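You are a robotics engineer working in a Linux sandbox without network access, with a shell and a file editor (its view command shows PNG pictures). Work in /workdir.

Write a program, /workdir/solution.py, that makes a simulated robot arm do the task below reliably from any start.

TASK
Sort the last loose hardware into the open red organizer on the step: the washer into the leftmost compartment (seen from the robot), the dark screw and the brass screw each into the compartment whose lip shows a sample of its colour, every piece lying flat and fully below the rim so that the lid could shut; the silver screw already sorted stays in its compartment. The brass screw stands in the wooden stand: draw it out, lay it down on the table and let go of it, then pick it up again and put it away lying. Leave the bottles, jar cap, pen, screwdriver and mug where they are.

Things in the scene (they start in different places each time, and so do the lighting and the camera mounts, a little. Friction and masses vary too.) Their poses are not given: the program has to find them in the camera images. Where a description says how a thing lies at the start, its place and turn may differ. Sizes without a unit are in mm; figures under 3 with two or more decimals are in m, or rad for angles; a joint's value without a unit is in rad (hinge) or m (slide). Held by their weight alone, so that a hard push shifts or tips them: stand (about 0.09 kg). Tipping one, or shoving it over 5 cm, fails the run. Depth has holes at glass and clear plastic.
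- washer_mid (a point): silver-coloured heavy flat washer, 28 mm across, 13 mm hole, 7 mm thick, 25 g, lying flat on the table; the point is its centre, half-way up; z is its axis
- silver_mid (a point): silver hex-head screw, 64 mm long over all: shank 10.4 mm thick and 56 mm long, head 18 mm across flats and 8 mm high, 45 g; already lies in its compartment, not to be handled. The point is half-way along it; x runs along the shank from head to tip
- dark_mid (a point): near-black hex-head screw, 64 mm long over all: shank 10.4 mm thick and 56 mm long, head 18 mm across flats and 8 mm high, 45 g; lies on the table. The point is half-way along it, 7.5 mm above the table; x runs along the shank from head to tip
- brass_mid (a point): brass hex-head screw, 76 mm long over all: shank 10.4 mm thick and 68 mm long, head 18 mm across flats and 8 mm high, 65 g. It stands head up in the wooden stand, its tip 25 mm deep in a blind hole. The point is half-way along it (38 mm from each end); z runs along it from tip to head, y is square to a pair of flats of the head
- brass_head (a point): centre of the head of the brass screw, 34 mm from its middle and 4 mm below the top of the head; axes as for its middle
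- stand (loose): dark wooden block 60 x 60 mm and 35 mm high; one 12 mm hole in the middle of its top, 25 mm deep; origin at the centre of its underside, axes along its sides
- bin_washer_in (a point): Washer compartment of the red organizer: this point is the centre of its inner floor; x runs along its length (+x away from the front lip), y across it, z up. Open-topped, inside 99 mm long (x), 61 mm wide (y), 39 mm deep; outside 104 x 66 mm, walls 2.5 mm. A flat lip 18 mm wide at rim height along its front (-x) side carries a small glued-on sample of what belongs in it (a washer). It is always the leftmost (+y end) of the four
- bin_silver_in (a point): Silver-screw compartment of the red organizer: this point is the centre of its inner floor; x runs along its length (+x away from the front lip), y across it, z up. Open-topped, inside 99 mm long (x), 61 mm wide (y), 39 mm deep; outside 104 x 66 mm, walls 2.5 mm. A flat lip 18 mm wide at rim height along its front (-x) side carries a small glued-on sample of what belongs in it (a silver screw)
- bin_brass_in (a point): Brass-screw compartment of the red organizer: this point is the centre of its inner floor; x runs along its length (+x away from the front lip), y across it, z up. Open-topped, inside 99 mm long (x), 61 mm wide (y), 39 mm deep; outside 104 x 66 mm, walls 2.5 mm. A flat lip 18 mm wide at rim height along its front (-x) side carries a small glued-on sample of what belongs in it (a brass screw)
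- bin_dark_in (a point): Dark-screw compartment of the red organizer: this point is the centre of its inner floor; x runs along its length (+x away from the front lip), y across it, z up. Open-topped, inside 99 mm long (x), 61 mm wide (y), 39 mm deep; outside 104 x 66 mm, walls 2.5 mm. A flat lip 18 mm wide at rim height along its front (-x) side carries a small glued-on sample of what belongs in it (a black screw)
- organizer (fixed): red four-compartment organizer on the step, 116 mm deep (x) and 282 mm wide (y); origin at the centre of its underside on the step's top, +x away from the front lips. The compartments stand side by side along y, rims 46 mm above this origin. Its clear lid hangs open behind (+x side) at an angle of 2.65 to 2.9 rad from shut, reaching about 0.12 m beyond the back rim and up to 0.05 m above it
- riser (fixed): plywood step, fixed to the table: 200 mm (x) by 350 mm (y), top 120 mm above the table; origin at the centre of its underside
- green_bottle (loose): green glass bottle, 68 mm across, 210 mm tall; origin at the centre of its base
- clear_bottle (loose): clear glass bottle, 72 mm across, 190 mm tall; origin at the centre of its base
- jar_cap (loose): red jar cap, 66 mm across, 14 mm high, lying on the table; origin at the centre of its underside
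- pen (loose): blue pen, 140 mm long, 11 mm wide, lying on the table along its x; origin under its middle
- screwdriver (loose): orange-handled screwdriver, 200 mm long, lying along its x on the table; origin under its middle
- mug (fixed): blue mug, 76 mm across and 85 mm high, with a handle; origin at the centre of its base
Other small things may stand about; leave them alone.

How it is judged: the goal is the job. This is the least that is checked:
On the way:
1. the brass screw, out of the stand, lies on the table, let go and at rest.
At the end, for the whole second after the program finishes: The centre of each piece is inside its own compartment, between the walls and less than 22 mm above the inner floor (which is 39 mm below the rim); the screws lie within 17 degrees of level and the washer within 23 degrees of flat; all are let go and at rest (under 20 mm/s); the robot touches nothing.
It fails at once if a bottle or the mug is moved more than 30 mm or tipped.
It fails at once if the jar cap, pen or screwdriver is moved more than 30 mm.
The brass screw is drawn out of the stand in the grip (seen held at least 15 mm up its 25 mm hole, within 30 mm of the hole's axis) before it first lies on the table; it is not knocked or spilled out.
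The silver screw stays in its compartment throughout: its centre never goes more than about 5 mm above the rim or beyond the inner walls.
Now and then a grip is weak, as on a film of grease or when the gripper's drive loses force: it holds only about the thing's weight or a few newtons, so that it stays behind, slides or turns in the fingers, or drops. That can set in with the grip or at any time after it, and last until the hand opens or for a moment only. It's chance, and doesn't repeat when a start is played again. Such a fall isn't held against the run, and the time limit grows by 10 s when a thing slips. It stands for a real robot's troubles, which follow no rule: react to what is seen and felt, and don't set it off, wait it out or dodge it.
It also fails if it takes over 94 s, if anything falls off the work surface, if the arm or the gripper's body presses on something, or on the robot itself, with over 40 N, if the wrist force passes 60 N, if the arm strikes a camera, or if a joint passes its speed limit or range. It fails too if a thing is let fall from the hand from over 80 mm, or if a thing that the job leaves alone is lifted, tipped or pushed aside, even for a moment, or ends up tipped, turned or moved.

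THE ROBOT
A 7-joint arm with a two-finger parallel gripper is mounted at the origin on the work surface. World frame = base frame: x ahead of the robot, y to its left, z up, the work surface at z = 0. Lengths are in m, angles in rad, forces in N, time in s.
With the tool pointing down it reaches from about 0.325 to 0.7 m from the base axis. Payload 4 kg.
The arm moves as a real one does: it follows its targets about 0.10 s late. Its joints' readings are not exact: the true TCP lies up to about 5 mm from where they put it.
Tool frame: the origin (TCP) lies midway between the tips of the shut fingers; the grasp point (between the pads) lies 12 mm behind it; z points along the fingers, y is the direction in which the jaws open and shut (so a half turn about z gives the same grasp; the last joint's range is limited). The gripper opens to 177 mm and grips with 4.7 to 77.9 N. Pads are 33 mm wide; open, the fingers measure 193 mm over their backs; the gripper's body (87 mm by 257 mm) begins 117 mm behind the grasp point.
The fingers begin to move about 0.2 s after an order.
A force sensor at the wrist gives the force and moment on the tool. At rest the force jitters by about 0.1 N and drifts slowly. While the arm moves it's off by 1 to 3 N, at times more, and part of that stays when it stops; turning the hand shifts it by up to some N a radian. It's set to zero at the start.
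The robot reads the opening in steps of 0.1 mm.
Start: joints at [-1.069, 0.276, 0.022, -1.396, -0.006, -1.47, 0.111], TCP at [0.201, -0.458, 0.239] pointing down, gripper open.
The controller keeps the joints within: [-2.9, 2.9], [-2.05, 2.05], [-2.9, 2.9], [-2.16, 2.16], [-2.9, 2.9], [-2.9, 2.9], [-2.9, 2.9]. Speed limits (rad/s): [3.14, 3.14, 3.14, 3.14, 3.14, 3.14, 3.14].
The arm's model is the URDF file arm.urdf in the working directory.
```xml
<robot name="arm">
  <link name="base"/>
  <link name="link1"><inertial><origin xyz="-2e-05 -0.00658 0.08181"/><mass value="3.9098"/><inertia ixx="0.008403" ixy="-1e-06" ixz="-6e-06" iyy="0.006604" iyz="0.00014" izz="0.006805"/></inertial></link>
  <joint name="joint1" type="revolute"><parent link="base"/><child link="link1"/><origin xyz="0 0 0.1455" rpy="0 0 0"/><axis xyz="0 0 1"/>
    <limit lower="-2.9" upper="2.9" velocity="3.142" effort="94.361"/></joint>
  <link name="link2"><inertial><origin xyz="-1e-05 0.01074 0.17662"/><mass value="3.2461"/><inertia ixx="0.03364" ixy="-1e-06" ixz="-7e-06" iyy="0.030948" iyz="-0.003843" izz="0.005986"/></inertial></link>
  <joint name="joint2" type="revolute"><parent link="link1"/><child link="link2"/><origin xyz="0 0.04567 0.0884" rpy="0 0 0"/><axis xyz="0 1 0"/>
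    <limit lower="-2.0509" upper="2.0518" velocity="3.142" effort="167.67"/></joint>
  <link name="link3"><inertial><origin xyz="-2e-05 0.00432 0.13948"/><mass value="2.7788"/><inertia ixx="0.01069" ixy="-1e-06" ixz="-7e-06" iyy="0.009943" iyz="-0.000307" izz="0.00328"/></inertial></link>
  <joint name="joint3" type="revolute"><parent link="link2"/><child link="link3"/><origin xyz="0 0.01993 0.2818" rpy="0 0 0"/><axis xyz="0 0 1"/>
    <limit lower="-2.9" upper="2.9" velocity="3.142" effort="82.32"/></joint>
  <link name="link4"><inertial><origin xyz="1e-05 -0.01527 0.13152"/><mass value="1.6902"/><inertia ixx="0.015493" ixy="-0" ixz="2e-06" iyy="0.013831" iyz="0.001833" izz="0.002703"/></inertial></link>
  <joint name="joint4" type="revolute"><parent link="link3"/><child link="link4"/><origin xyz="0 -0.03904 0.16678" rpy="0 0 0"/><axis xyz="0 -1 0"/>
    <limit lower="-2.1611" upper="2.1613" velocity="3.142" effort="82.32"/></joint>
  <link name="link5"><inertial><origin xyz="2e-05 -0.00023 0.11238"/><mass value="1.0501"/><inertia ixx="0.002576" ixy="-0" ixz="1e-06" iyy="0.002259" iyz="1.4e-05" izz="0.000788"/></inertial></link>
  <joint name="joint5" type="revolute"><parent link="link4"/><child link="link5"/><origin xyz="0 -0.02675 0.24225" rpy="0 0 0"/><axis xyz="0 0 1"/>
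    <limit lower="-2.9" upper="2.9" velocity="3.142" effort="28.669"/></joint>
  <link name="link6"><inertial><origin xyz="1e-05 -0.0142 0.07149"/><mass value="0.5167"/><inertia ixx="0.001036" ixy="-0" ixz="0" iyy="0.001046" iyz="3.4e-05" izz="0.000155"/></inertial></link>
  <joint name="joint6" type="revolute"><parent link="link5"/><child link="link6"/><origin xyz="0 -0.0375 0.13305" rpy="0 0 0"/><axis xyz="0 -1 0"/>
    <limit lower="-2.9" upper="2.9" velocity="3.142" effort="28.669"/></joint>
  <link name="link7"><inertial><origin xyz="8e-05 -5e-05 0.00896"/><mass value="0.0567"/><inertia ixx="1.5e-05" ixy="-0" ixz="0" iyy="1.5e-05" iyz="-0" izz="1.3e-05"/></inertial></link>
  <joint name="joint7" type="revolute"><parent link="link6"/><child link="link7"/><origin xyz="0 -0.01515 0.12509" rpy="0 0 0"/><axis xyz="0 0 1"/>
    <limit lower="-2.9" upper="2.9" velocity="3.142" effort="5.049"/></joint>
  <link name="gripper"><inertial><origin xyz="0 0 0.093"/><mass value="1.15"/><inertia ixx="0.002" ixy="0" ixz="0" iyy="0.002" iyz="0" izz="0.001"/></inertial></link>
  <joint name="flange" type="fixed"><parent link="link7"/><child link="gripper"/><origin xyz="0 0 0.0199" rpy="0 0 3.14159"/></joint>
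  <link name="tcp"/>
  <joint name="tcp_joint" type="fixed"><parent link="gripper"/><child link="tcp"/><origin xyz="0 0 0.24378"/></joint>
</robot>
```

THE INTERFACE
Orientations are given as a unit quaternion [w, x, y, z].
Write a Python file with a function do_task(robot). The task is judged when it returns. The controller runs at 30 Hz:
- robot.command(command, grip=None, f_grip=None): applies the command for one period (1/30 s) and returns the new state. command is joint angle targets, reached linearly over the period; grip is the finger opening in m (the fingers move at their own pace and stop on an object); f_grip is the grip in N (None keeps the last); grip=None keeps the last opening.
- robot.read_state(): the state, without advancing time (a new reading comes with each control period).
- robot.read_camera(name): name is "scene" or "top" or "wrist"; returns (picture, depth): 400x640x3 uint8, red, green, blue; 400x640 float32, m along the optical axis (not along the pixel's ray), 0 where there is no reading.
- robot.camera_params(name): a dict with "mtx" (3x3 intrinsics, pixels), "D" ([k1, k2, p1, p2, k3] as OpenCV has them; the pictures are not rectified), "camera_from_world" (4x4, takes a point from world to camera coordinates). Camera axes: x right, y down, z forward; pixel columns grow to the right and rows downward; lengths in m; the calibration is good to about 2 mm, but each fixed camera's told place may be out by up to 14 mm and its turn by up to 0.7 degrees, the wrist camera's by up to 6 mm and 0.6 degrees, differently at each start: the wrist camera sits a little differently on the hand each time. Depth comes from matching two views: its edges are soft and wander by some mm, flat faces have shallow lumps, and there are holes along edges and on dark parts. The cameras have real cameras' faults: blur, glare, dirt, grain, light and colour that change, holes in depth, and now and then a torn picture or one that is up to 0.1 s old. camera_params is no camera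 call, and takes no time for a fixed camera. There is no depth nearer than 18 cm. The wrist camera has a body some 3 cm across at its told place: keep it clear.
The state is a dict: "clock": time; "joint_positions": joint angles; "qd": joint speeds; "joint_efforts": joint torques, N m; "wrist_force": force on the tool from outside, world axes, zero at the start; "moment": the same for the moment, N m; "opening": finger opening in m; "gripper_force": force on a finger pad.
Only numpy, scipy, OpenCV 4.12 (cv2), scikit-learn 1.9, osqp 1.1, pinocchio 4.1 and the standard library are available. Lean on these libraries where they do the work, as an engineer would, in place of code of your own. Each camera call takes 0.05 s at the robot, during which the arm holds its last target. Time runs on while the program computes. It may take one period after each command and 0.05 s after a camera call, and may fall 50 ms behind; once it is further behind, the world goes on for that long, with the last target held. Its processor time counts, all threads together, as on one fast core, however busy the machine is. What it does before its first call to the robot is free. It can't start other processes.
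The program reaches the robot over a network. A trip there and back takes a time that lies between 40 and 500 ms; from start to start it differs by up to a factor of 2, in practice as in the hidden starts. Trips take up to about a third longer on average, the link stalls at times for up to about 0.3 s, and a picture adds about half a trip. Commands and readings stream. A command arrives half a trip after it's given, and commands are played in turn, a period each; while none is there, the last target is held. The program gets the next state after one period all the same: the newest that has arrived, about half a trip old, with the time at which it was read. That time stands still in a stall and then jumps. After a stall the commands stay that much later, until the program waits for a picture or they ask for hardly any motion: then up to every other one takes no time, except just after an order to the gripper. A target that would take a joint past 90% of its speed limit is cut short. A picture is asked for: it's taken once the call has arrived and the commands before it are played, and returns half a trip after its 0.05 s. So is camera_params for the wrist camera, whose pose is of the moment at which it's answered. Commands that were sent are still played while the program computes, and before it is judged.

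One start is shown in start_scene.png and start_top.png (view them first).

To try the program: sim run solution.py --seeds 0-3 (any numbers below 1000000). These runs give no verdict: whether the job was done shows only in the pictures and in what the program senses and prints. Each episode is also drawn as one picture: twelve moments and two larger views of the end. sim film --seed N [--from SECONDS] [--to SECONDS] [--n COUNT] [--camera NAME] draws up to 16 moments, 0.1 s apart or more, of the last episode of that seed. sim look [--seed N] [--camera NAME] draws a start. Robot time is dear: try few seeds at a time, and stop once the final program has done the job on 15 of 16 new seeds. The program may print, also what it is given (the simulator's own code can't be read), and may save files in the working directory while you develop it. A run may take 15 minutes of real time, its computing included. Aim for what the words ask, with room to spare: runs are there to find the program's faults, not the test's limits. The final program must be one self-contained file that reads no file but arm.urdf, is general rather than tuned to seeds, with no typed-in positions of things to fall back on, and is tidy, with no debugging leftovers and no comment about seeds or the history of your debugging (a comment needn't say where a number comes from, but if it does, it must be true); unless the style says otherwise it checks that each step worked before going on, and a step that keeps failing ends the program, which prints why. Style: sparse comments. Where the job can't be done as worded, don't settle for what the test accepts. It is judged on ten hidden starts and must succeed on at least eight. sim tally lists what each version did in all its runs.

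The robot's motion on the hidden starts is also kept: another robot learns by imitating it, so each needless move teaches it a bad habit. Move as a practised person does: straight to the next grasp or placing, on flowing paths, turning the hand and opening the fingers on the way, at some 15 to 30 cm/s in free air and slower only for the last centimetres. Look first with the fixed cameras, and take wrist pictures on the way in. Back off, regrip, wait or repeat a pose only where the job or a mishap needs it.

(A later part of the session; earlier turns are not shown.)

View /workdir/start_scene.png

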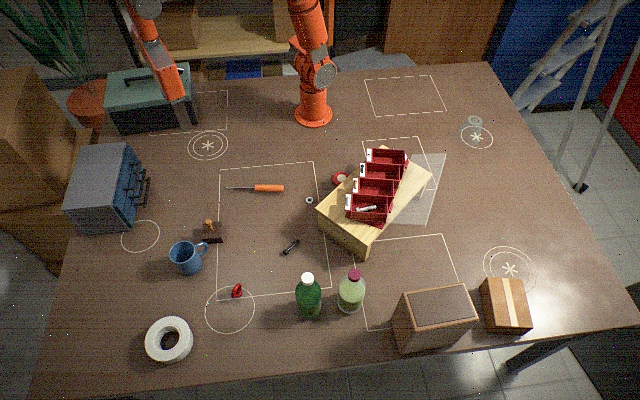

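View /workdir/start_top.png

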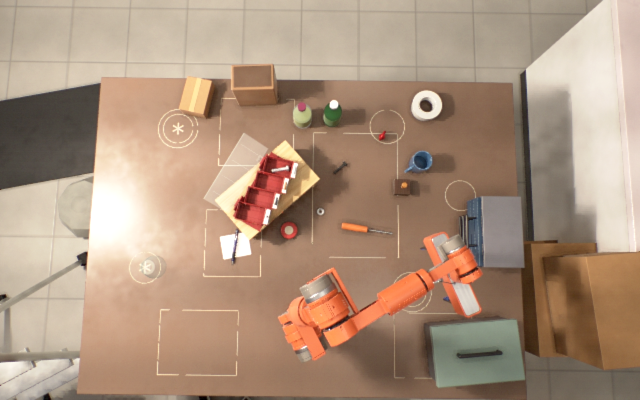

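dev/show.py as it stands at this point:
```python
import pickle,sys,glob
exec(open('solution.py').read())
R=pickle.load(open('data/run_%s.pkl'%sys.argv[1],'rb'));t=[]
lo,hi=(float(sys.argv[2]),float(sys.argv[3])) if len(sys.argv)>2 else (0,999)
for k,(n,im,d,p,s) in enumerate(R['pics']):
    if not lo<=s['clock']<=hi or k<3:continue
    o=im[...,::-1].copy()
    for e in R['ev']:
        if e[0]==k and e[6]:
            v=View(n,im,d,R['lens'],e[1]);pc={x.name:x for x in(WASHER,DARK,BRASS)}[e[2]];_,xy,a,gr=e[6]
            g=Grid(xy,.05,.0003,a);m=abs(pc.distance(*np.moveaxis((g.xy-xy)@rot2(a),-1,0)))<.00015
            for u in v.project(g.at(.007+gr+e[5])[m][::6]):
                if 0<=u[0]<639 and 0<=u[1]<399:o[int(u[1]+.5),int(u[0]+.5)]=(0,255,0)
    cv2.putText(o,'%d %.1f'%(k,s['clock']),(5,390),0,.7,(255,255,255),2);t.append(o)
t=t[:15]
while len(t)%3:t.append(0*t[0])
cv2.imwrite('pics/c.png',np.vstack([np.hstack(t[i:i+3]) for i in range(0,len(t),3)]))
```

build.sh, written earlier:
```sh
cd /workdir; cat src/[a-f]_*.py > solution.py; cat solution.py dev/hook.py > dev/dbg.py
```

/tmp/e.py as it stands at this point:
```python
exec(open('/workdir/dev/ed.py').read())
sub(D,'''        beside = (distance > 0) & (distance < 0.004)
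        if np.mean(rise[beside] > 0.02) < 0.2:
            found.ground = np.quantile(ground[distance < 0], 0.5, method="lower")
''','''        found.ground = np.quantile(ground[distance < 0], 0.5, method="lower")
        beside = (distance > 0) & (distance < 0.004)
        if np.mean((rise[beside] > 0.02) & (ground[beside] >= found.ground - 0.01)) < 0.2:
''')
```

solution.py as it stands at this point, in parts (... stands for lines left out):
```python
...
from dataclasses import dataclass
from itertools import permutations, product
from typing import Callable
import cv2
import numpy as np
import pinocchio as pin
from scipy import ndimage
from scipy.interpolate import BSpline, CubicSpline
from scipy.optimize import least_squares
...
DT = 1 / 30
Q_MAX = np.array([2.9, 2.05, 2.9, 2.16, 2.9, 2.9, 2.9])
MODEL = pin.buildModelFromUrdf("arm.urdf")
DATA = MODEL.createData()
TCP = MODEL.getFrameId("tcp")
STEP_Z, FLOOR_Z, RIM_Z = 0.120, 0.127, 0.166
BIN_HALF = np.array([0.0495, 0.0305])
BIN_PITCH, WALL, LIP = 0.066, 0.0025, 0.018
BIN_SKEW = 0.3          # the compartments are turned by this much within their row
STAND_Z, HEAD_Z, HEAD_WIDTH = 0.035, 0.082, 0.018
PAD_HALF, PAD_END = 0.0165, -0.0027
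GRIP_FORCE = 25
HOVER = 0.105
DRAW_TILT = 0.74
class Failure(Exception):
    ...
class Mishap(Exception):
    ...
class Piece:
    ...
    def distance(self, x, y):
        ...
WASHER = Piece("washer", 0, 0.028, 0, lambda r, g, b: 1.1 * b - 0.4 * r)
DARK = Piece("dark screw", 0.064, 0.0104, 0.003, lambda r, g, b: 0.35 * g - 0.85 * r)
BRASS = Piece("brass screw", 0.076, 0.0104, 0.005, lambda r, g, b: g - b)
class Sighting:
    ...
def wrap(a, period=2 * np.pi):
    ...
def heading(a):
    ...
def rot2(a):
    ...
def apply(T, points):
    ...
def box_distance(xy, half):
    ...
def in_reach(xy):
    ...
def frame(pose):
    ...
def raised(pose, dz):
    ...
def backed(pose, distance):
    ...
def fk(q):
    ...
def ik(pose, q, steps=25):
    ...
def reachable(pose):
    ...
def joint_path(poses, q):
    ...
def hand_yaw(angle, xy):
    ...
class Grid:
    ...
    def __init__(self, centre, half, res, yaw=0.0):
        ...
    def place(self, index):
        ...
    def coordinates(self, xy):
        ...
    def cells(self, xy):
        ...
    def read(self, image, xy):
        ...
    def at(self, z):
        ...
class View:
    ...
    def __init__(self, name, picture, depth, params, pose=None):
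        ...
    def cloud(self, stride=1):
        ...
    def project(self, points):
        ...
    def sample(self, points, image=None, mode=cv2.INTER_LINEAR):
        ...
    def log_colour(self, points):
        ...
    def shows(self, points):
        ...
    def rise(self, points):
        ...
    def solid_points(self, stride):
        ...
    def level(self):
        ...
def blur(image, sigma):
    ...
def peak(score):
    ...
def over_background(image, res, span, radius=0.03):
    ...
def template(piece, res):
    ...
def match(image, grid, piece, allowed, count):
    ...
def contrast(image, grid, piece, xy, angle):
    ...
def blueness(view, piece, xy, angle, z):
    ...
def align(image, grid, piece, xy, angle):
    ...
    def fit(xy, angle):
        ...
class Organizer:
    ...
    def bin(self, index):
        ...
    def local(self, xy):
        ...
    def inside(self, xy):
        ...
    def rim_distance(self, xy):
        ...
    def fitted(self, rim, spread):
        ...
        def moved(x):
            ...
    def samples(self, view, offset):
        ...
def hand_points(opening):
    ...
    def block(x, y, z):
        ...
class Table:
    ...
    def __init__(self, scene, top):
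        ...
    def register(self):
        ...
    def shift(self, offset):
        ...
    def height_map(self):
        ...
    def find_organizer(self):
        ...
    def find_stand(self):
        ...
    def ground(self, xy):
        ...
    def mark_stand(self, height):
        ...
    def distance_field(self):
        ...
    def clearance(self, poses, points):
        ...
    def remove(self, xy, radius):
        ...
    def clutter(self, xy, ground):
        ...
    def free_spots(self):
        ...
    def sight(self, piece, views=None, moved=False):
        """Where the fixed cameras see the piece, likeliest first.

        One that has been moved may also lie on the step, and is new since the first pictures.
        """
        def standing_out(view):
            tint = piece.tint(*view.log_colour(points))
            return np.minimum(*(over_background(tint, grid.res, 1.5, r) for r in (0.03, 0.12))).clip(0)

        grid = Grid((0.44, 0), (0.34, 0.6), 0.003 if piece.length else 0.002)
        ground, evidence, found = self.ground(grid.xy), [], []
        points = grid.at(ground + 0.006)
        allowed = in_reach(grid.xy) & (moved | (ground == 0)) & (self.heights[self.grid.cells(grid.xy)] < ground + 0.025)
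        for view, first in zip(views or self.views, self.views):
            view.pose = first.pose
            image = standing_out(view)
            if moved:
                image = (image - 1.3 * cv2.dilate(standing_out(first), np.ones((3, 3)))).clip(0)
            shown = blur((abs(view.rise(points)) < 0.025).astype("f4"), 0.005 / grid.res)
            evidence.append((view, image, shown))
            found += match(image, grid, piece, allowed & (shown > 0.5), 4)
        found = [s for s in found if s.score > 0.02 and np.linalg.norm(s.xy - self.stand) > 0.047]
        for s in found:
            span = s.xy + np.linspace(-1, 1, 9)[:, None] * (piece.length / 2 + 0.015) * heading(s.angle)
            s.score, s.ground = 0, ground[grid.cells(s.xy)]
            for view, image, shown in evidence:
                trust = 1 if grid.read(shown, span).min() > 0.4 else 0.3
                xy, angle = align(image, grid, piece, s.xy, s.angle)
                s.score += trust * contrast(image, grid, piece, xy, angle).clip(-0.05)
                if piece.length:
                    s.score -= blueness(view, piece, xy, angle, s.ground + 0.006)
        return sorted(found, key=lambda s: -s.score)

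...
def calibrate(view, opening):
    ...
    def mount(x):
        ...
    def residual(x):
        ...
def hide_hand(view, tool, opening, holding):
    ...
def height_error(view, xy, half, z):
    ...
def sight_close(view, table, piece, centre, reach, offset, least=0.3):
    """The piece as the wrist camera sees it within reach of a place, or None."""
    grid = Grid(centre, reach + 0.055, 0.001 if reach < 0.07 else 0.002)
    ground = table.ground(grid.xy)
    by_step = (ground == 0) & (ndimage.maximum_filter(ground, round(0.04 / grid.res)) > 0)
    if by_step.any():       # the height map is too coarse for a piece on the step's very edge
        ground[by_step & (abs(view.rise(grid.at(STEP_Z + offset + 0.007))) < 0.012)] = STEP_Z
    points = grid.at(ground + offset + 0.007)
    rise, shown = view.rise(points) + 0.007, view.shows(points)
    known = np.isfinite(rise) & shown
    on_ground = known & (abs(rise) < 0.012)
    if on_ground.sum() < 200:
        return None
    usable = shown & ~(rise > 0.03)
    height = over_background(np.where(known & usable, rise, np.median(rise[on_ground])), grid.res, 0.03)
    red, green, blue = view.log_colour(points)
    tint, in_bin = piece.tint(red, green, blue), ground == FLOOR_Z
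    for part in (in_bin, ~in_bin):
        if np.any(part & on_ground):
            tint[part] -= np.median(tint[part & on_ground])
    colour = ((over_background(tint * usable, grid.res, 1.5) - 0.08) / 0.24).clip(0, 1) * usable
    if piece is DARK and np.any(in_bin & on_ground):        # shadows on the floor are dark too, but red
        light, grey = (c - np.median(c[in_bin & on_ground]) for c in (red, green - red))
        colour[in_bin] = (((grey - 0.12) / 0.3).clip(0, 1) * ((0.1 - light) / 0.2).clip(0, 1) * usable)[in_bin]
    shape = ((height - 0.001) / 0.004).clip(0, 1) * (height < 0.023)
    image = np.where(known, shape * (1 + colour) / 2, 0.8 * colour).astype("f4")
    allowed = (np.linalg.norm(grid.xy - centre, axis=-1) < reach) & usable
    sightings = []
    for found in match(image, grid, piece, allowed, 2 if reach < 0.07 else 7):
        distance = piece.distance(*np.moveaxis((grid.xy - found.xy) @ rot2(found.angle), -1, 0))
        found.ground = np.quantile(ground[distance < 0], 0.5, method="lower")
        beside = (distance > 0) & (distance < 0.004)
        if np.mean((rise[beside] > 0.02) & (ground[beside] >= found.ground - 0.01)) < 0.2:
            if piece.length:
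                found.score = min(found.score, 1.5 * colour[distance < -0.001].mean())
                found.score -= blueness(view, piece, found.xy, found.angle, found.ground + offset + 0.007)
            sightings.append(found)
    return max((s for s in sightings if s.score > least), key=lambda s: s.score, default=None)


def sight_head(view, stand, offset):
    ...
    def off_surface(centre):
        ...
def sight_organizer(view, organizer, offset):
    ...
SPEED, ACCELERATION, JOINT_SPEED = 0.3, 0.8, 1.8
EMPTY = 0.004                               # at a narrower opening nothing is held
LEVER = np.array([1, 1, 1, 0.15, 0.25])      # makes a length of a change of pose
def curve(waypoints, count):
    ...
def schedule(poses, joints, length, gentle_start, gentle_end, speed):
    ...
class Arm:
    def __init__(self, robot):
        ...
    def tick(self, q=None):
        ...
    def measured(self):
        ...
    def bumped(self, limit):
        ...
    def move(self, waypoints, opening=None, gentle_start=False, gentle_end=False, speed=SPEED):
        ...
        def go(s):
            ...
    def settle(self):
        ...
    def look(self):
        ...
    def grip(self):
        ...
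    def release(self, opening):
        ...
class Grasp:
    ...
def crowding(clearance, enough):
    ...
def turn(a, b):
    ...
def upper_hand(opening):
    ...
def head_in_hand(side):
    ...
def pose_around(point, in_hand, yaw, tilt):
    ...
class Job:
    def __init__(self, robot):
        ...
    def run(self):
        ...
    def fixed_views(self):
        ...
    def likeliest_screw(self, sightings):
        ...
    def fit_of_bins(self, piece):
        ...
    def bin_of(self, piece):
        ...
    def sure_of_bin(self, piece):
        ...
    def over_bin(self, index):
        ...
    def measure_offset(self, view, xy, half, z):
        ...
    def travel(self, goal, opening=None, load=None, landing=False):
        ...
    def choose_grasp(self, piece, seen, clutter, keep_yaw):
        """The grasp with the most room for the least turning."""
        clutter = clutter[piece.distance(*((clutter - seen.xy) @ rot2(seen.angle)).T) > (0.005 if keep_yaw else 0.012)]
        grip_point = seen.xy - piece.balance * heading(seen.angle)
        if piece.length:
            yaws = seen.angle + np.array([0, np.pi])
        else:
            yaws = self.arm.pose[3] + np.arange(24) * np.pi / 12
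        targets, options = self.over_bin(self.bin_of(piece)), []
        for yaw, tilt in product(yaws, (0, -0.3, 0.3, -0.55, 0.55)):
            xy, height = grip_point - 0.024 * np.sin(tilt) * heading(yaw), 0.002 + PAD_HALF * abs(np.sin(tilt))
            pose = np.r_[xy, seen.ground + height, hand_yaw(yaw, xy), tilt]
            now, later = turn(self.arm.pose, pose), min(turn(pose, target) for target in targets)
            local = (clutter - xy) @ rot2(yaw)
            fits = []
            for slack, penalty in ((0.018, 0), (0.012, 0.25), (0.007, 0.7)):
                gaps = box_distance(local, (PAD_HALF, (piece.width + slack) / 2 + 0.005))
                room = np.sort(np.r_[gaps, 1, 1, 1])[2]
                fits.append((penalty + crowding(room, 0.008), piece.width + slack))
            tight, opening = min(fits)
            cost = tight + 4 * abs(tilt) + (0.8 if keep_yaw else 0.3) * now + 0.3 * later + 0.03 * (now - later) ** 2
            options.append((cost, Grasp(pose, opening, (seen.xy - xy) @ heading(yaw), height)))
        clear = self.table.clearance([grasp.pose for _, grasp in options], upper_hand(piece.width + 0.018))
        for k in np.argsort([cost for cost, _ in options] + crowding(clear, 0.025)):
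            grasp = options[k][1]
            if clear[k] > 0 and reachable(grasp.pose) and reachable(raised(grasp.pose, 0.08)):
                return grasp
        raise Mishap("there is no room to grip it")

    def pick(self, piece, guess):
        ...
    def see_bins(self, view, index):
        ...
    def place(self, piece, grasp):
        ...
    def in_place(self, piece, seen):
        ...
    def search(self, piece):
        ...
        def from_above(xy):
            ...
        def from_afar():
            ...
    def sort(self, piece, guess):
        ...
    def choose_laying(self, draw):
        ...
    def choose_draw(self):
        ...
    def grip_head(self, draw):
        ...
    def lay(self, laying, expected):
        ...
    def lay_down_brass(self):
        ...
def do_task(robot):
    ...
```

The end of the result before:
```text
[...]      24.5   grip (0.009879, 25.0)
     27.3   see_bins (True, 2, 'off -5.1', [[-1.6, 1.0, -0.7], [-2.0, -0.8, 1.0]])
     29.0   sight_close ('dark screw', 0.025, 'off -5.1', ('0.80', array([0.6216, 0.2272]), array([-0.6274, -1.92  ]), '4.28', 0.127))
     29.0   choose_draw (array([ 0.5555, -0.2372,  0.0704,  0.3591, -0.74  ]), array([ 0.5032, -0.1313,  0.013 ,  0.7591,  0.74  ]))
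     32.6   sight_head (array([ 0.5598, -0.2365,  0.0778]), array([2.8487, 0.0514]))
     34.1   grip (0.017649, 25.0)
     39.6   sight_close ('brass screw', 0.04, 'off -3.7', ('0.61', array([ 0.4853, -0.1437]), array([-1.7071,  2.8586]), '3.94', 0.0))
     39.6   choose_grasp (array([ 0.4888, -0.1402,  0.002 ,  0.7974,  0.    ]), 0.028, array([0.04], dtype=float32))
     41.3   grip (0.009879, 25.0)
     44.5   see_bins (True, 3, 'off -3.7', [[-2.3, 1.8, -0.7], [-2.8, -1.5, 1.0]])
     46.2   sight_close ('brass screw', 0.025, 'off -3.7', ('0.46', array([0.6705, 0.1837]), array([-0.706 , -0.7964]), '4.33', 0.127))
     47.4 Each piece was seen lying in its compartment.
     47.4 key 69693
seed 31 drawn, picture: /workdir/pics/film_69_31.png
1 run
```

```bash
cd /workdir && export OMP_NUM_THREADS=1 && python dev/show.py 69693 8 15; python - <<'EOF'
import pickle,numpy as np
exec(open('solution.py').read())
R=pickle.load(open('data/run_69693.pkl','rb'))
for q,g,s in R['log']:
    f=np.linalg.norm(s['wrist_force'])
    if f>5:print(round(s['clock'],2),fk(s['joint_positions'])[:3,3].round(4),np.round(s['wrist_force'],1),g)
EOF
```

View /workdir/pics/c.png

```text
10.31 [0.4813 0.2137 0.1137] [-5.  -0.1  7. ] 0.046
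10.34 [0.4813 0.2138 0.1136] [-6.4 -2.2  9.5] 0.046
10.38 [0.4814 0.2139 0.1136] [-7.3 -1.9 10.3] 0.046
10.4 [0.4814 0.214  0.1136] [-7.2 -1.3 10.3] 0.046
10.44 [0.4815 0.214  0.1136] [-7.4 -1.9 10.6] 0.046
10.47 [0.4815 0.214  0.1136] [-7.5 -1.7 10.8] 0.046
10.5 [0.4815 0.214  0.1136] [-7.5 -1.7 10.8] 0.046
10.53 [0.4815 0.214  0.1136] [-7.7 -1.8 10.8] 0.046
10.57 [0.4815 0.214  0.1136] [-7.7 -1.8 10.9] 0.046
10.6 [0.4815 0.214  0.1136] [-7.7 -1.7 10.8] 0.046
10.63 [0.4815 0.214  0.1136] [-7.7 -1.7 10.9] 0.046
10.67 [0.4815 0.214  0.1136] [-7.7 -1.7 10.8] 0.046
10.71 [0.4815 0.214  0.1136] [-7.7 -1.7 10.9] 0.046
10.74 [0.4815 0.214  0.1136] [-7.6 -1.7 10.8] 0.046
10.78 [0.4815 0.214  0.1136] [-7.6 -1.7 10.9] 0.046
10.81 [0.4815 0.214  0.1136] [-7.7 -1.7 10.9] 0.046
10.83 [0.4815 0.214  0.1136] [-7.6 -1.7 10.9] 0.046
10.87 [0.4815 0.214  0.1136] [-7.7 -1.8 10.9] 0.046
10.91 [0.4815 0.214  0.1136] [-7.7 -1.8 10.9] 0.046
10.93 [0.4815 0.214  0.1136] [-7.6 -1.7 10.8] 0.046
10.97 [0.4815 0.214  0.1136] [-7.6 -1.7 10.8] 0.046
11.01 [0.4815 0.214  0.1136] [-7.7 -1.8 10.9] 0.046
11.03 [0.4815 0.214  0.1136] [-7.7 -1.8 10.9] 0.046
11.07 [0.4815 0.214  0.1136] [-7.7 -1.8 10.9] 0.046
11.1 [0.4815 0.214  0.1136] [-7.6 -1.8 10.8] 0.046
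11.26 [0.4815 0.214  0.1136] [-7.6 -1.8 10.9] 0.046
11.3 [0.4815 0.214  0.1136] [-7.7 -1.8 10.8] 0.046
11.32 [0.4815 0.214  0.1136] [-7.6 -1.8 10.9] 0.046
11.37 [0.4815 0.214  0.1136] [-7.7 -1.7 10.9] 0.046
11.4 [0.4815 0.214  0.1136] [-7.6 -1.8 10.9] 0.046
11.43 [0.4815 0.214  0.1136] [-7.6 -1.8 10.8] 0.046
11.46 [0.4815 0.214  0.1136] [-7.6 -1.8 10.8] 0.046
11.5 [0.4815 0.214  0.1136] [-7.6 -1.8 10.9] 0.046
11.53 [0.4815 0.214  0.1136] [-7.7 -1.7 10.8] 0.046
11.57 [0.4815 0.214  0.1136] [-7.6 -1.7 10.9] 0.046
11.59 [0.4815 0.214  0.1136] [-7.5 -1.7 10.8] 0.046
11.63 [0.4815 0.214  0.1136] [-7.7 -1.7 10.9] 0.046
11.66 [0.4815 0.214  0.1136] [-7.6 -1.8 10.9] 0.046
11.69 [0.4815 0.214  0.1136] [-7.6 -1.8 10.8] 0.046
11.72 [0.4815 0.214  0.1136] [-7.6 -1.7 10.9] 0.046
11.77 [0.4815 0.214  0.1136] [-7.6 -1.8 10.8] 0.046
11.79 [0.4815 0.214  0.1136] [-7.5 -1.7 10.9] 0.046
11.82 [0.4815 0.214  0.1136] [-7.7 -1.7 10.8] 0.046
11.87 [0.4815 0.214  0.1136] [-7.7 -1.8 10.8] 0.046
11.9 [0.4815 0.214  0.1136] [-7.5 -1.7 10.9] 0.046
11.93 [0.4815 0.214  0.1136] [-7.5 -1.7 10.9] 0.046
11.95 [0.4815 0.214  0.1136] [-7.6 -1.8 10.8] 0.046
12.0 [0.4815 0.214  0.1136] [-7.6 -1.8 10.8] 0.046
12.01 [0.4815 0.214  0.1136] [-7.6 -1.7 10.9] 0.046
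12.01 [0.4815 0.214  0.1136] [-7.6 -1.7 10.9] 0.046
12.01 [0.4815 0.214  0.1136] [-7.6 -1.7 10.9] 0.046
12.01 [0.4815 0.214  0.1136] [-7.6 -1.7 10.9] 0.046
12.16 [0.4815 0.214  0.1136] [-7.6 -1.8 10.8] 0.046
12.19 [0.4815 0.214  0.1136] [-7.6 -1.8 10.9] 0.046
12.22 [0.4815 0.214  0.1136] [-7.6 -1.8 10.8] 0.046
12.42 [0.4815 0.214  0.1136] [-7.6 -1.7 10.8] 0.046
12.45 [0.4815 0.214  0.1136] [-7.6 -1.6 10.8] 0.046
12.47 [0.4815 0.214  0.1136] [-7.5 -1.8 10.8] 0.046
12.51 [0.4815 0.214  0.1136] [-7.6 -1.7 10.8] 0.046
12.54 [0.4815 0.214  0.1136] [-7.6 -1.7 10.8] 0.046
12.58 [0.4815 0.214  0.1136] [-7.1 -1.4 10.6] 0.046
12.62 [0.4813 0.2139 0.1137] [-2.6 -0.2  4.7] 0.046
25.46 [ 0.4807 -0.0249  0.0841] [-2.   6.8 -1.4] 0.0
25.77 [0.5133 0.0344 0.1356] [1.  5.2 0.5] 0.0
30.32 [0.6076 0.164  0.2127] [-4.2  2.6 -1.2] 0.036
30.36 [0.6083 0.154  0.2132] [ 0.1 -8.4  1.8] 0.036
30.43 [0.6064 0.152  0.2108] [ 0.4  6.5 -1.3] 0.036
31.15 [ 0.5568 -0.0376  0.1822] [ 0.4 -5.4 -1.1] 0.036
31.24 [ 0.5539 -0.0474  0.1792] [ 0.9  7.8 -0.2] 0.036
35.92 [ 0.5242 -0.1637  0.1008] [ 0.9  6.2 -4.4] 0.0
35.96 [ 0.524  -0.1611  0.1   ] [ 1.3  5.6 -3.3] 0.0
36.06 [ 0.5179 -0.17    0.1017] [-4.5 -4.3 -0.4] 0.0
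```

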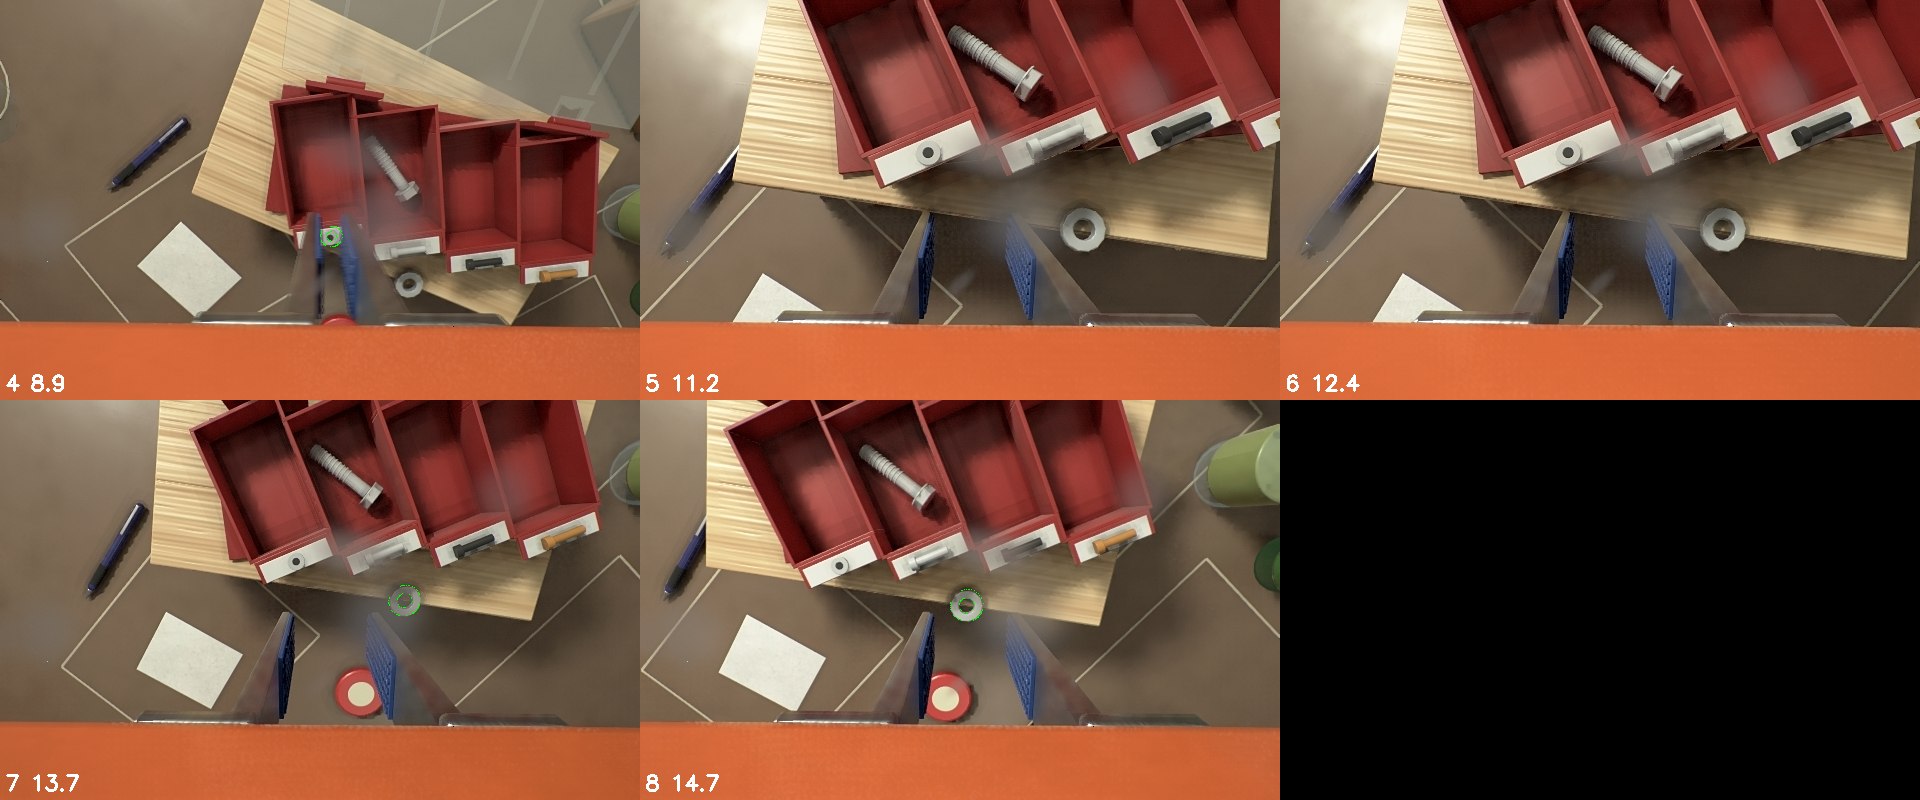

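```bash
cd /workdir && export OMP_NUM_THREADS=1 && cat > /tmp/e.py <<'EOF'
exec(open('/workdir/dev/ed.py').read())
sub(D,'''        beside = (distance > 0) & (distance < 0.004)
        if np.mean((rise[beside] > 0.02) & (ground[beside] >= found.ground - 0.01)) < 0.2:
''','''        walled = ((rise > 0.02) & (ground > found.ground - 0.01))[(distance > 0) & (distance < 0.004)]
        if walled.mean() < 0.2 and on_ground[(distance > 0) & (distance < 0.012)].mean() > 0.1:
''')
sub(F,'''            if clear[k] > 0 and reachable(grasp.pose) and reachable(raised(grasp.pose, 0.08)):
''','''            above = raised(grasp.pose, 0.08)
            way_down = self.table.clearance([above], hand_points(grasp.opening))[0]
            if clear[k] > 0 and way_down > 0.003 and reachable(grasp.pose) and reachable(above):
''')
EOF
K=$(ls -t data/run_*.pkl | head -30 | sed 's/.*run_//;s/.pkl//'); python dev/replay.py $K > /tmp/r0.txt; python /tmp/e.py; sh dev/build.sh; python dev/replay.py $K > /tmp/r1.txt; wc -l /tmp/r1.txt; diff /tmp/r0.txt /tmp/r1.txt | cut -c1-150
sed 's/        if walled.mean() < 0.2/        print("OG %.2f %.2f"%(on_ground[(distance > 0) \& (distance < 0.012)].mean(),found.score),reach) if found.score>.2 else 0\n&/' solution.py > /tmp/s2.py; sed "s#open('solution.py')#open('/tmp/s2.py')#" dev/replay.py > /tmp/rp.py; python /tmp/rp.py $K | grep OG | sort | head -12; python dev/dry.py 0 40 | grep -c FAIL
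```

```text
139 /tmp/r1.txt
3c3
< 69693 4 washer 0.26 0.37 (0.37, array([0.4769, 0.2092])) [0.37, -0.67, -0.34, -0.45, -0.29, -0.02, 0.03] [0 0 0 0 0]
---
> 69693 4 washer 0.26 0.37 None [0.37, -0.67, -0.34, -0.45, -0.29, -0.02, 0.03] None
OG 0.00 0.37 0.26
OG 0.00 0.37 0.26
OG 0.23 0.32 0.26
OG 0.25 0.59 0.26
OG 0.28 0.58 0.025
OG 0.31 0.45 0.025
OG 0.31 0.55 0.025
OG 0.31 0.74 0.025
OG 0.32 0.26 0.025
OG 0.32 0.46 0.025
OG 0.32 0.53 0.025
OG 0.32 0.55 0.025
0
```

```bash
cd /workdir && export OMP_NUM_THREADS=1 && awk 'length>118{print FILENAME":"FNR": "length}' src/*; python - <<'EOF'
import ast,re,collections
s=open('solution.py').read();t=ast.parse(s)
names=collections.Counter(re.findall(r'[A-Za-z_]\w*',s))
print([n for n,c in names.items() if c==1 and any(isinstance(x,(ast.FunctionDef,ast.ClassDef)) and x.name==n or isinstance(x,ast.Name) and x.id==n and isinstance(x.ctx,ast.Store) or isinstance(x,ast.alias) and x.name==n or isinstance(x,ast.Attribute) and x.attr==n and isinstance(x.ctx,ast.Store) for x in ast.walk(t))])
for f in ast.walk(t):
    if isinstance(f,ast.FunctionDef):
        st={x.id for x in ast.walk(f) if isinstance(x,ast.Name) and isinstance(x.ctx,ast.Store)}|{a.arg for a in f.args.args}
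        ld={x.id for x in ast.walk(f) if isinstance(x,ast.Name) and isinstance(x.ctx,ast.Load)}
        if st-ld-{'_'}:print(f.name,st-ld-{'_'})
EOF
grep -n -B3 '^# -----' solution.py | head -60; grep -n '#' solution.py | grep -v -- '-----'
```

```text
src/c_survey.py:174: 121
src/f_job.py:66: 120
src/f_job.py:136: 119
src/f_job.py:170: 119
src/f_job.py:227: 119
src/f_job.py:228: 120
src/f_job.py:321: 120
['numpy', 'pinocchio', 'do_task']
shift {'xy'}
70-    ground: float = 0.0
71-
72-
73:# ---------------------------------------------------------------- geometry
--
154-    return azimuth + wrap(angle - azimuth)
155-
156-
157:# ---------------------------------------------------------------- pictures
--
337-    return max((fit(xy, angle + k * np.pi) for k in range(2 if piece.length else 1)), key=lambda f: f[0])[1:]
338-
339-
340:# ---------------------------------------------------------------- the organizer
--
389-        return evidence.clip(-1, 1)
390-
391-
392:# ---------------------------------------------------------------- the table
--
582-                    s.score -= blueness(view, piece, xy, angle, s.ground + 0.006)
583-        return sorted(found, key=lambda s: -s.score)
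584-
585:# ---------------------------------------------------------------- wrist camera
--
713-    return fitted if share > 0.6 else None
714-
715-
716:# ---------------------------------------------------------------- motion
--
844-        raise Failure("the fingers do not open")
845-
846-
847:# ---------------------------------------------------------------- the job
28:BIN_SKEW = 0.3          # the compartments are turned by this much within their row
47:    length: float       # zero for the washer
48:    width: float        # between the pads
49:    balance: float      # where it is gripped, from its middle towards its head
50:    tint: Callable      # of log red, green and blue; higher on the piece than around it
345:    row: float          # heading square to the row of compartments
346:    yaw: float          # heading of each compartment
511:        # Glass and clear plastic have no depth: the bottles are put under their caps, the lid on its hinge.
651:    if by_step.any():       # the height map is too coarse for a piece on the step's very edge
667:    if piece is DARK and np.any(in_bin & on_ground):        # shadows on the floor are dark too, but red
719:EMPTY = 0.004                               # at a narrower opening nothing is held
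720:LEVER = np.array([1, 1, 1, 0.15, 0.25])      # makes a length of a change of pose
853:    ahead: float        # the piece's middle from the TCP, along the hand's heading
854:    height: float       # the TCP above what the piece lies on
888:        self.offset = 0.0       # where the joint readings put the table's height
1013:        short = hover - [*(0.025 * heading(hover[3])), 0, 0, 0]     # the fingers hide none of it from here
1065:            if index == 0:      # from just in front of the first compartment all the lips are in view
1205:        if 0.006 < arm.pose[2] - goal[2] < 0.075:       # it hangs in the fingers: pull it over its tip
```

```bash
cd /workdir && export OMP_NUM_THREADS=1 && cat > /tmp/e.py <<'EOF'
exec(open('/workdir/dev/ed.py').read())
sub(C,'''        allowed = in_reach(grid.xy) & (moved | (ground == 0)) & (self.heights[self.grid.cells(grid.xy)] < ground + 0.025)
''','''        low = self.heights[self.grid.cells(grid.xy)] < ground + 0.025
        allowed = low & in_reach(grid.xy) & (moved | (ground == 0))
''')
open(C,'a').write('\n')
sub(E,'EMPTY = 0.004                               #','EMPTY = 0.004                                #')
EOF
python /tmp/e.py; sh dev/build.sh; sed -n 582,588p solution.py; md5sum solution.py; sim run solution.py --seeds 200-203
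```

```text
                if piece.length:
                    s.score -= blueness(view, piece, xy, angle, s.ground + 0.006)
        return sorted(found, key=lambda s: -s.score)


# ---------------------------------------------------------------- wrist camera

54a9103454e1e20b66ba220da89ff82e  solution.py
seed 200: ran (40.51 s, 0.88 s of it while the program computed)
  peaks (forces smoothed over 0.04 s; joint_speed as a share of its limit): {'wrist_N': 13.07, 'joint_speed': 0.42}
  printed:
    Each piece was seen lying in its compartment.
seed 201: ran (39.54 s, 1.01 s of it while the program computed)
  peaks (forces smoothed over 0.04 s; joint_speed as a share of its limit): {'wrist_N': 6.56, 'joint_speed': 0.44}
  printed:
    Each piece was seen lying in its compartment.
seed 202: ran (41.42 s, 0.97 s of it while the program computed)
  peaks (forces smoothed over 0.04 s; joint_speed as a share of its limit): {'wrist_N': 3.75, 'joint_speed': 0.47}
  printed:
    Each piece was seen lying in its compartment.
seed 203: ran (46.98 s, 0.97 s of it while the program computed)
  peaks (forces smoothed over 0.04 s; joint_speed as a share of its limit): {'wrist_N': 6.67, 'joint_speed': 0.48}
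  printed:
    The washer: it slipped out of the fingers.
    The washer: it slipped out of the fingers.
    Each piece was seen lying in its compartment.
seed 200 drawn, picture: /workdir/pics/film_73_200.png
seed 201 drawn, picture: /workdir/pics/film_73_201.png
seed 202 drawn, picture: /workdir/pics/film_73_202.png
seed 203 drawn, picture: /workdir/pics/film_73_203.png
4 run
```

View /workdir/pics/film_73_203.png

```bash
cd /workdir && cat > dev/ends.py <<'EOF'
import cv2,sys,glob,os,numpy as np
rows=[]
for s in sys.argv[1:]:
    f=max(glob.glob('pics/film_*_%s.png'%s),key=os.path.getmtime);im=cv2.imread(f)[675:].copy()
    cv2.putText(im,s,(10,440),0,1,(255,255,255),2);rows.append(im)
while len(rows)%2:rows.append(rows[0]*0)
cv2.imwrite('pics/c.png',np.vstack([np.hstack(rows[i:i+2]) for i in range(0,len(rows),2)]))
EOF
python dev/ends.py 200 201 202 203
```

View /workdir/pics/c.png

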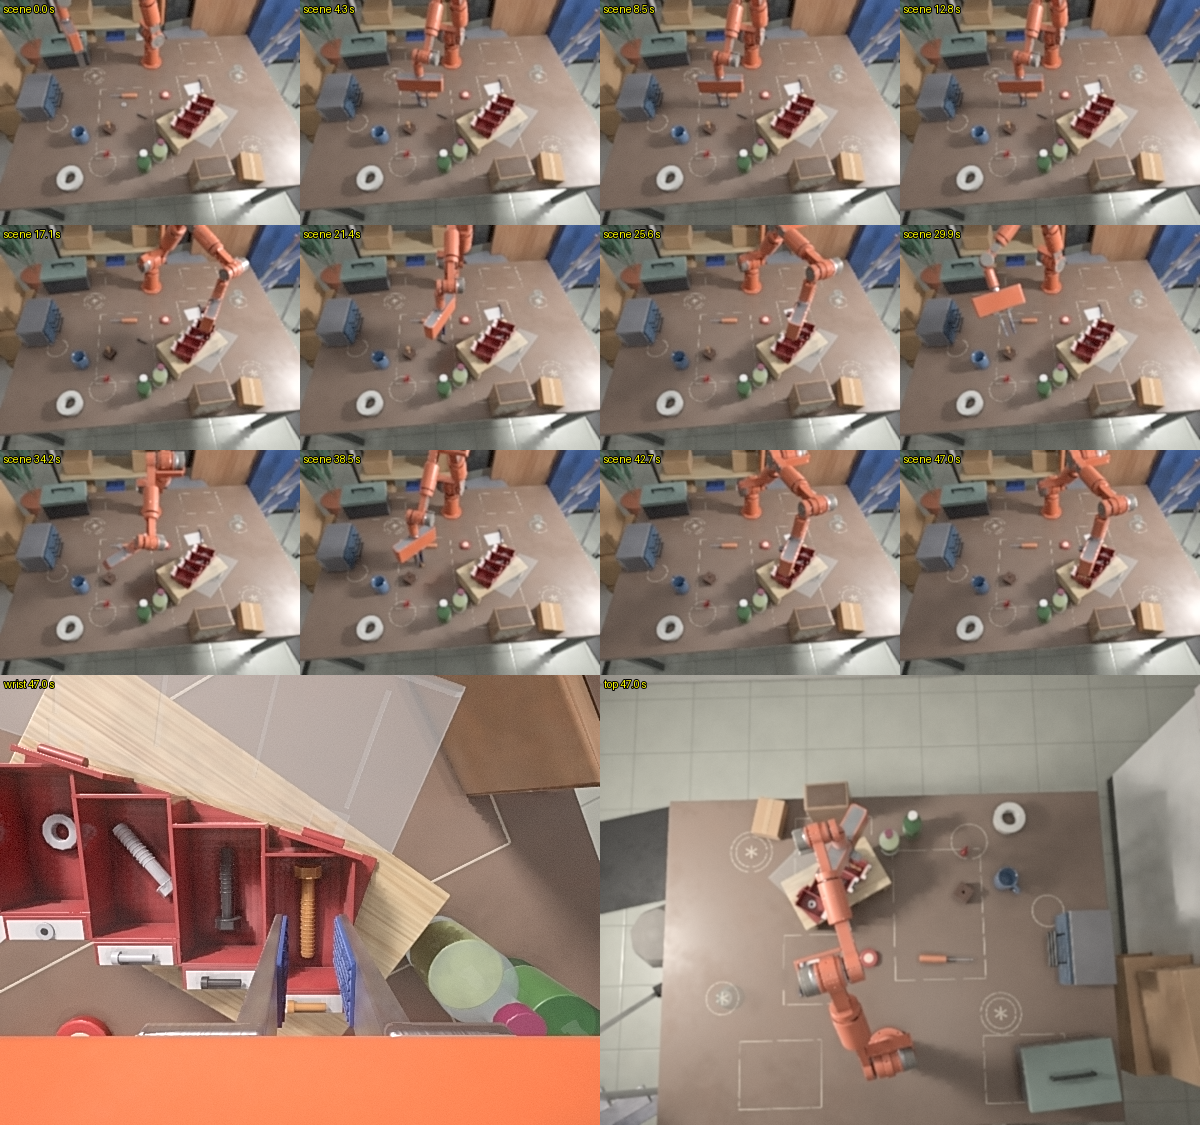

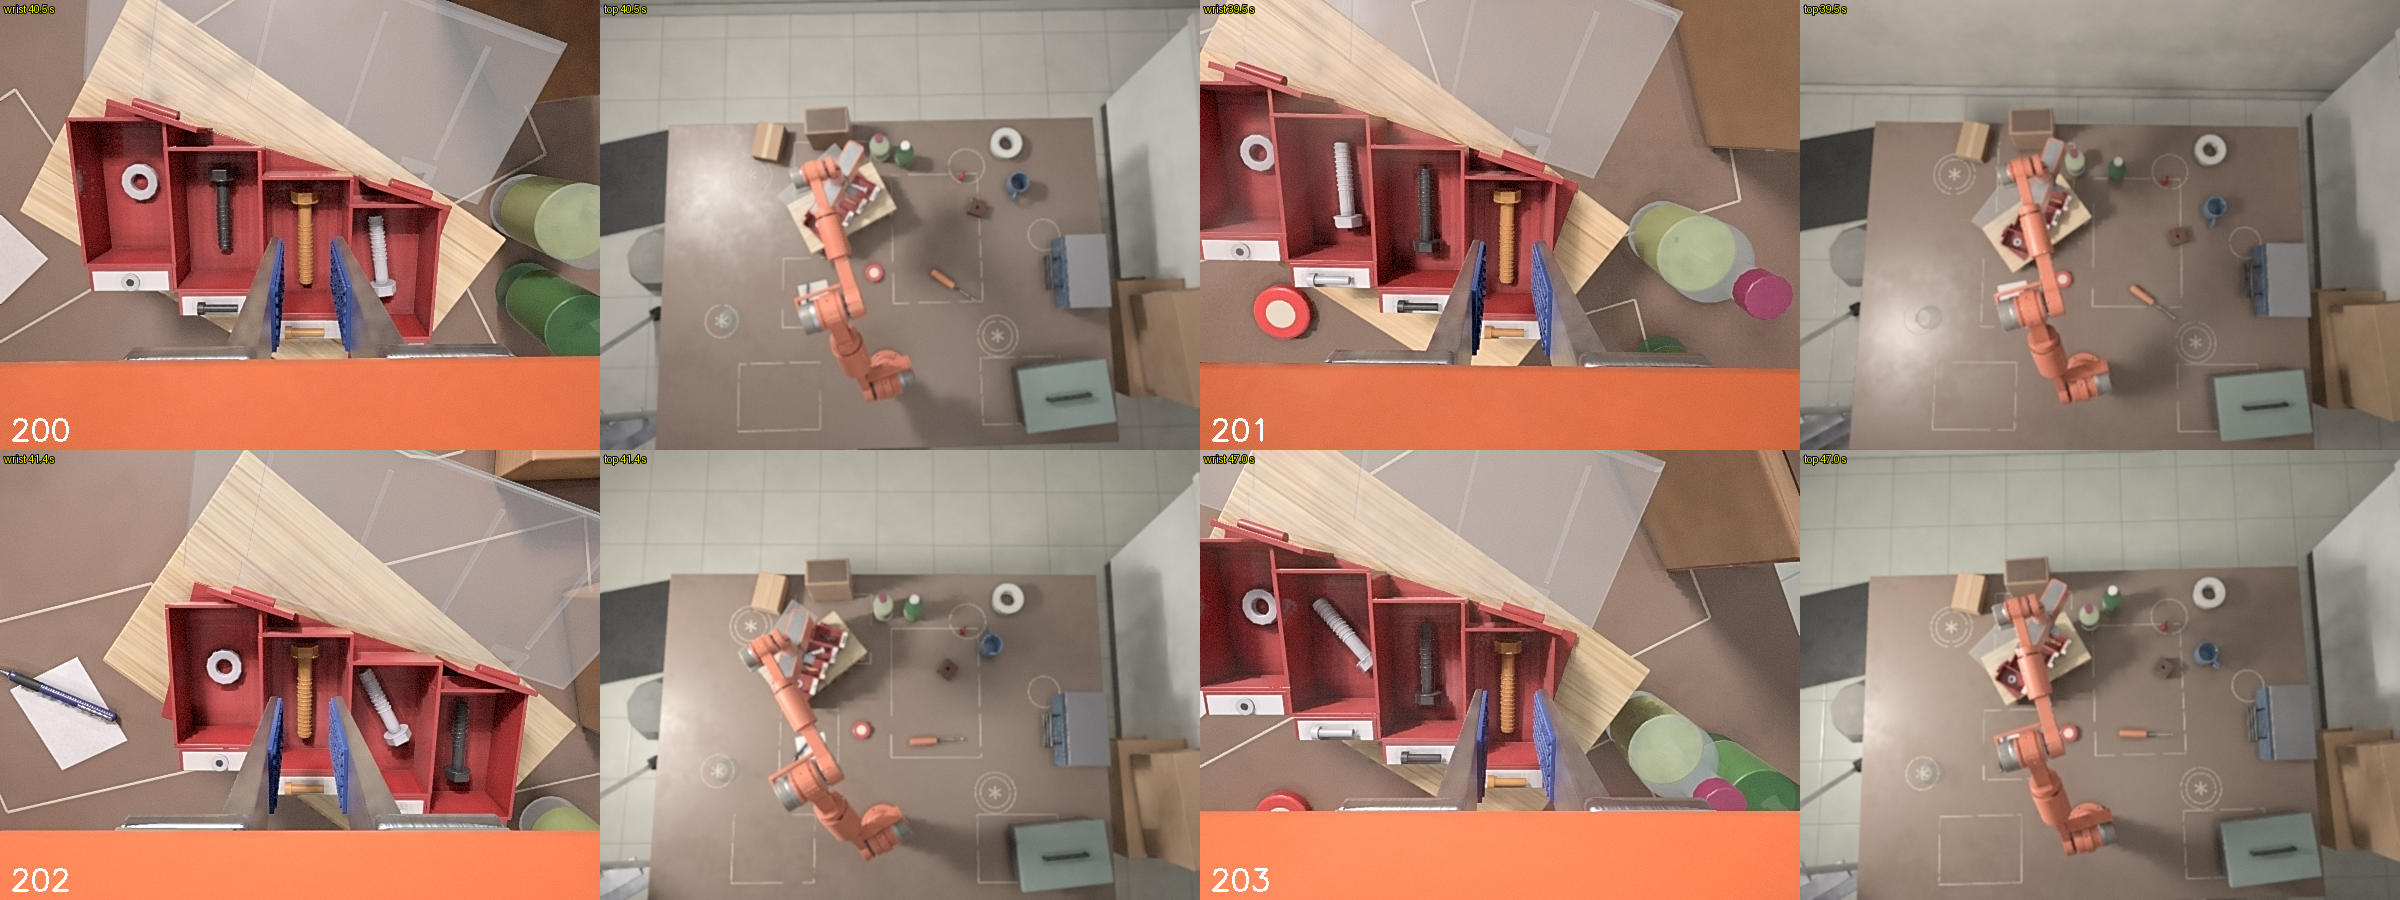

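```bash
cd /workdir && sim film --seed 203 --from 4.6 --to 13.6 --n 16 --camera wrist; ls -t pics | head -2; cp pics/$(ls -t pics | head -1) pics/c.png
```

View /workdir/pics/c.png

```text
picture: /workdir/pics/part_3_203.png
part_3_203.png
c.png
```

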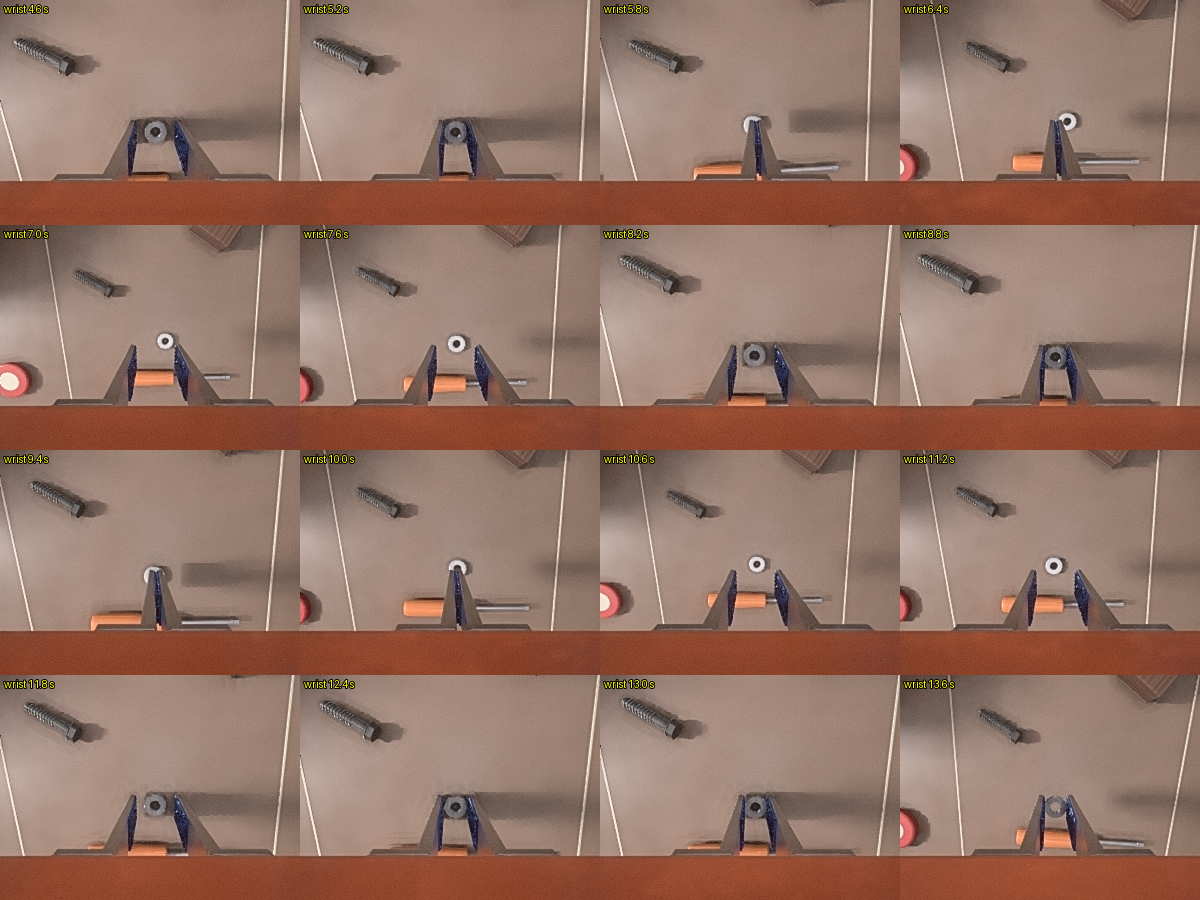

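```bash
cd /workdir && cat dev/touch.py; cat dev/build.sh
```

```text

def do_task(robot):
    np.set_printoptions(precision=2,suppress=True,linewidth=170)
    s=robot.read_state();q=s['joint_positions'].copy()
    def shot(n):
        im,d=robot.read_camera(n);return im,d,robot.camera_params(n)
    S=Survey(View('scene',*shot('scene')),View('top',*shot('top')));im,d,p=shot('wrist')
    X=calibrate(View('wrist',im,d,p,np.linalg.inv(p['camera_from_world']@fk(q))),s['opening'])
    T=fk(q);cur=np.r_[T[:3,3],np.arctan2(T[1,0],T[0,0]),0]
    def go(b,v=.25):
        nonlocal cur,q
        n=int(max(np.linalg.norm((b-cur)*[1,1,1,.2,.3])/v*1.5,.6)*30);u=np.arange(1,n+1)/n;u=u**3*(10-15*u+6*u*u)
        for k in u:q=ik(cur+k*(b-cur),q);robot.command(q,grip=.03)
        cur=b
        for _ in range(8):s=robot.command(q)
        return s
    w=S.candidates(WASHER)[0][0]
    xy=w+[.05,.0]
    for tilt in(0,-.75):
        s=go(np.r_[xy,.11,1.2 if tilt else 0,0]);im,d=robot.read_camera('wrist');T=fk(robot.read_state()['joint_positions'])
        P=View('wrist',im,d,p,T@X).cloud();k=(abs(P[...,2])<.015)&(np.linalg.norm(P[...,:2]-xy,axis=2)<.04);z=np.median(P[k,2])
        off=PAD_HALF*abs(np.sin(tilt))
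        s=go(np.r_[xy,z+off+.005,cur[3],tilt]);f0=s['wrist_force'];print('table',z*1e3)
        for i in range(70):
            cur=raised(cur,-.00015);q=ik(cur,q);s=robot.command(q);f=s['wrist_force']-f0
            if f[2]>.7:print(round((cur[2]-z-off)*1e3,2),round((fk(s['joint_positions'])[2,3]-z-off)*1e3,2),f)
            if f[2]>10:break
        for i in range(6):s=robot.command(q)
        print('end',round((cur[2]-z-off)*1e3,2),round((fk(s['joint_positions'])[2,3]-z-off)*1e3,2),s['wrist_force']-f0)
cd /workdir; cat src/[a-f]_*.py > solution.py; cat solution.py dev/hook.py > dev/dbg.py
```

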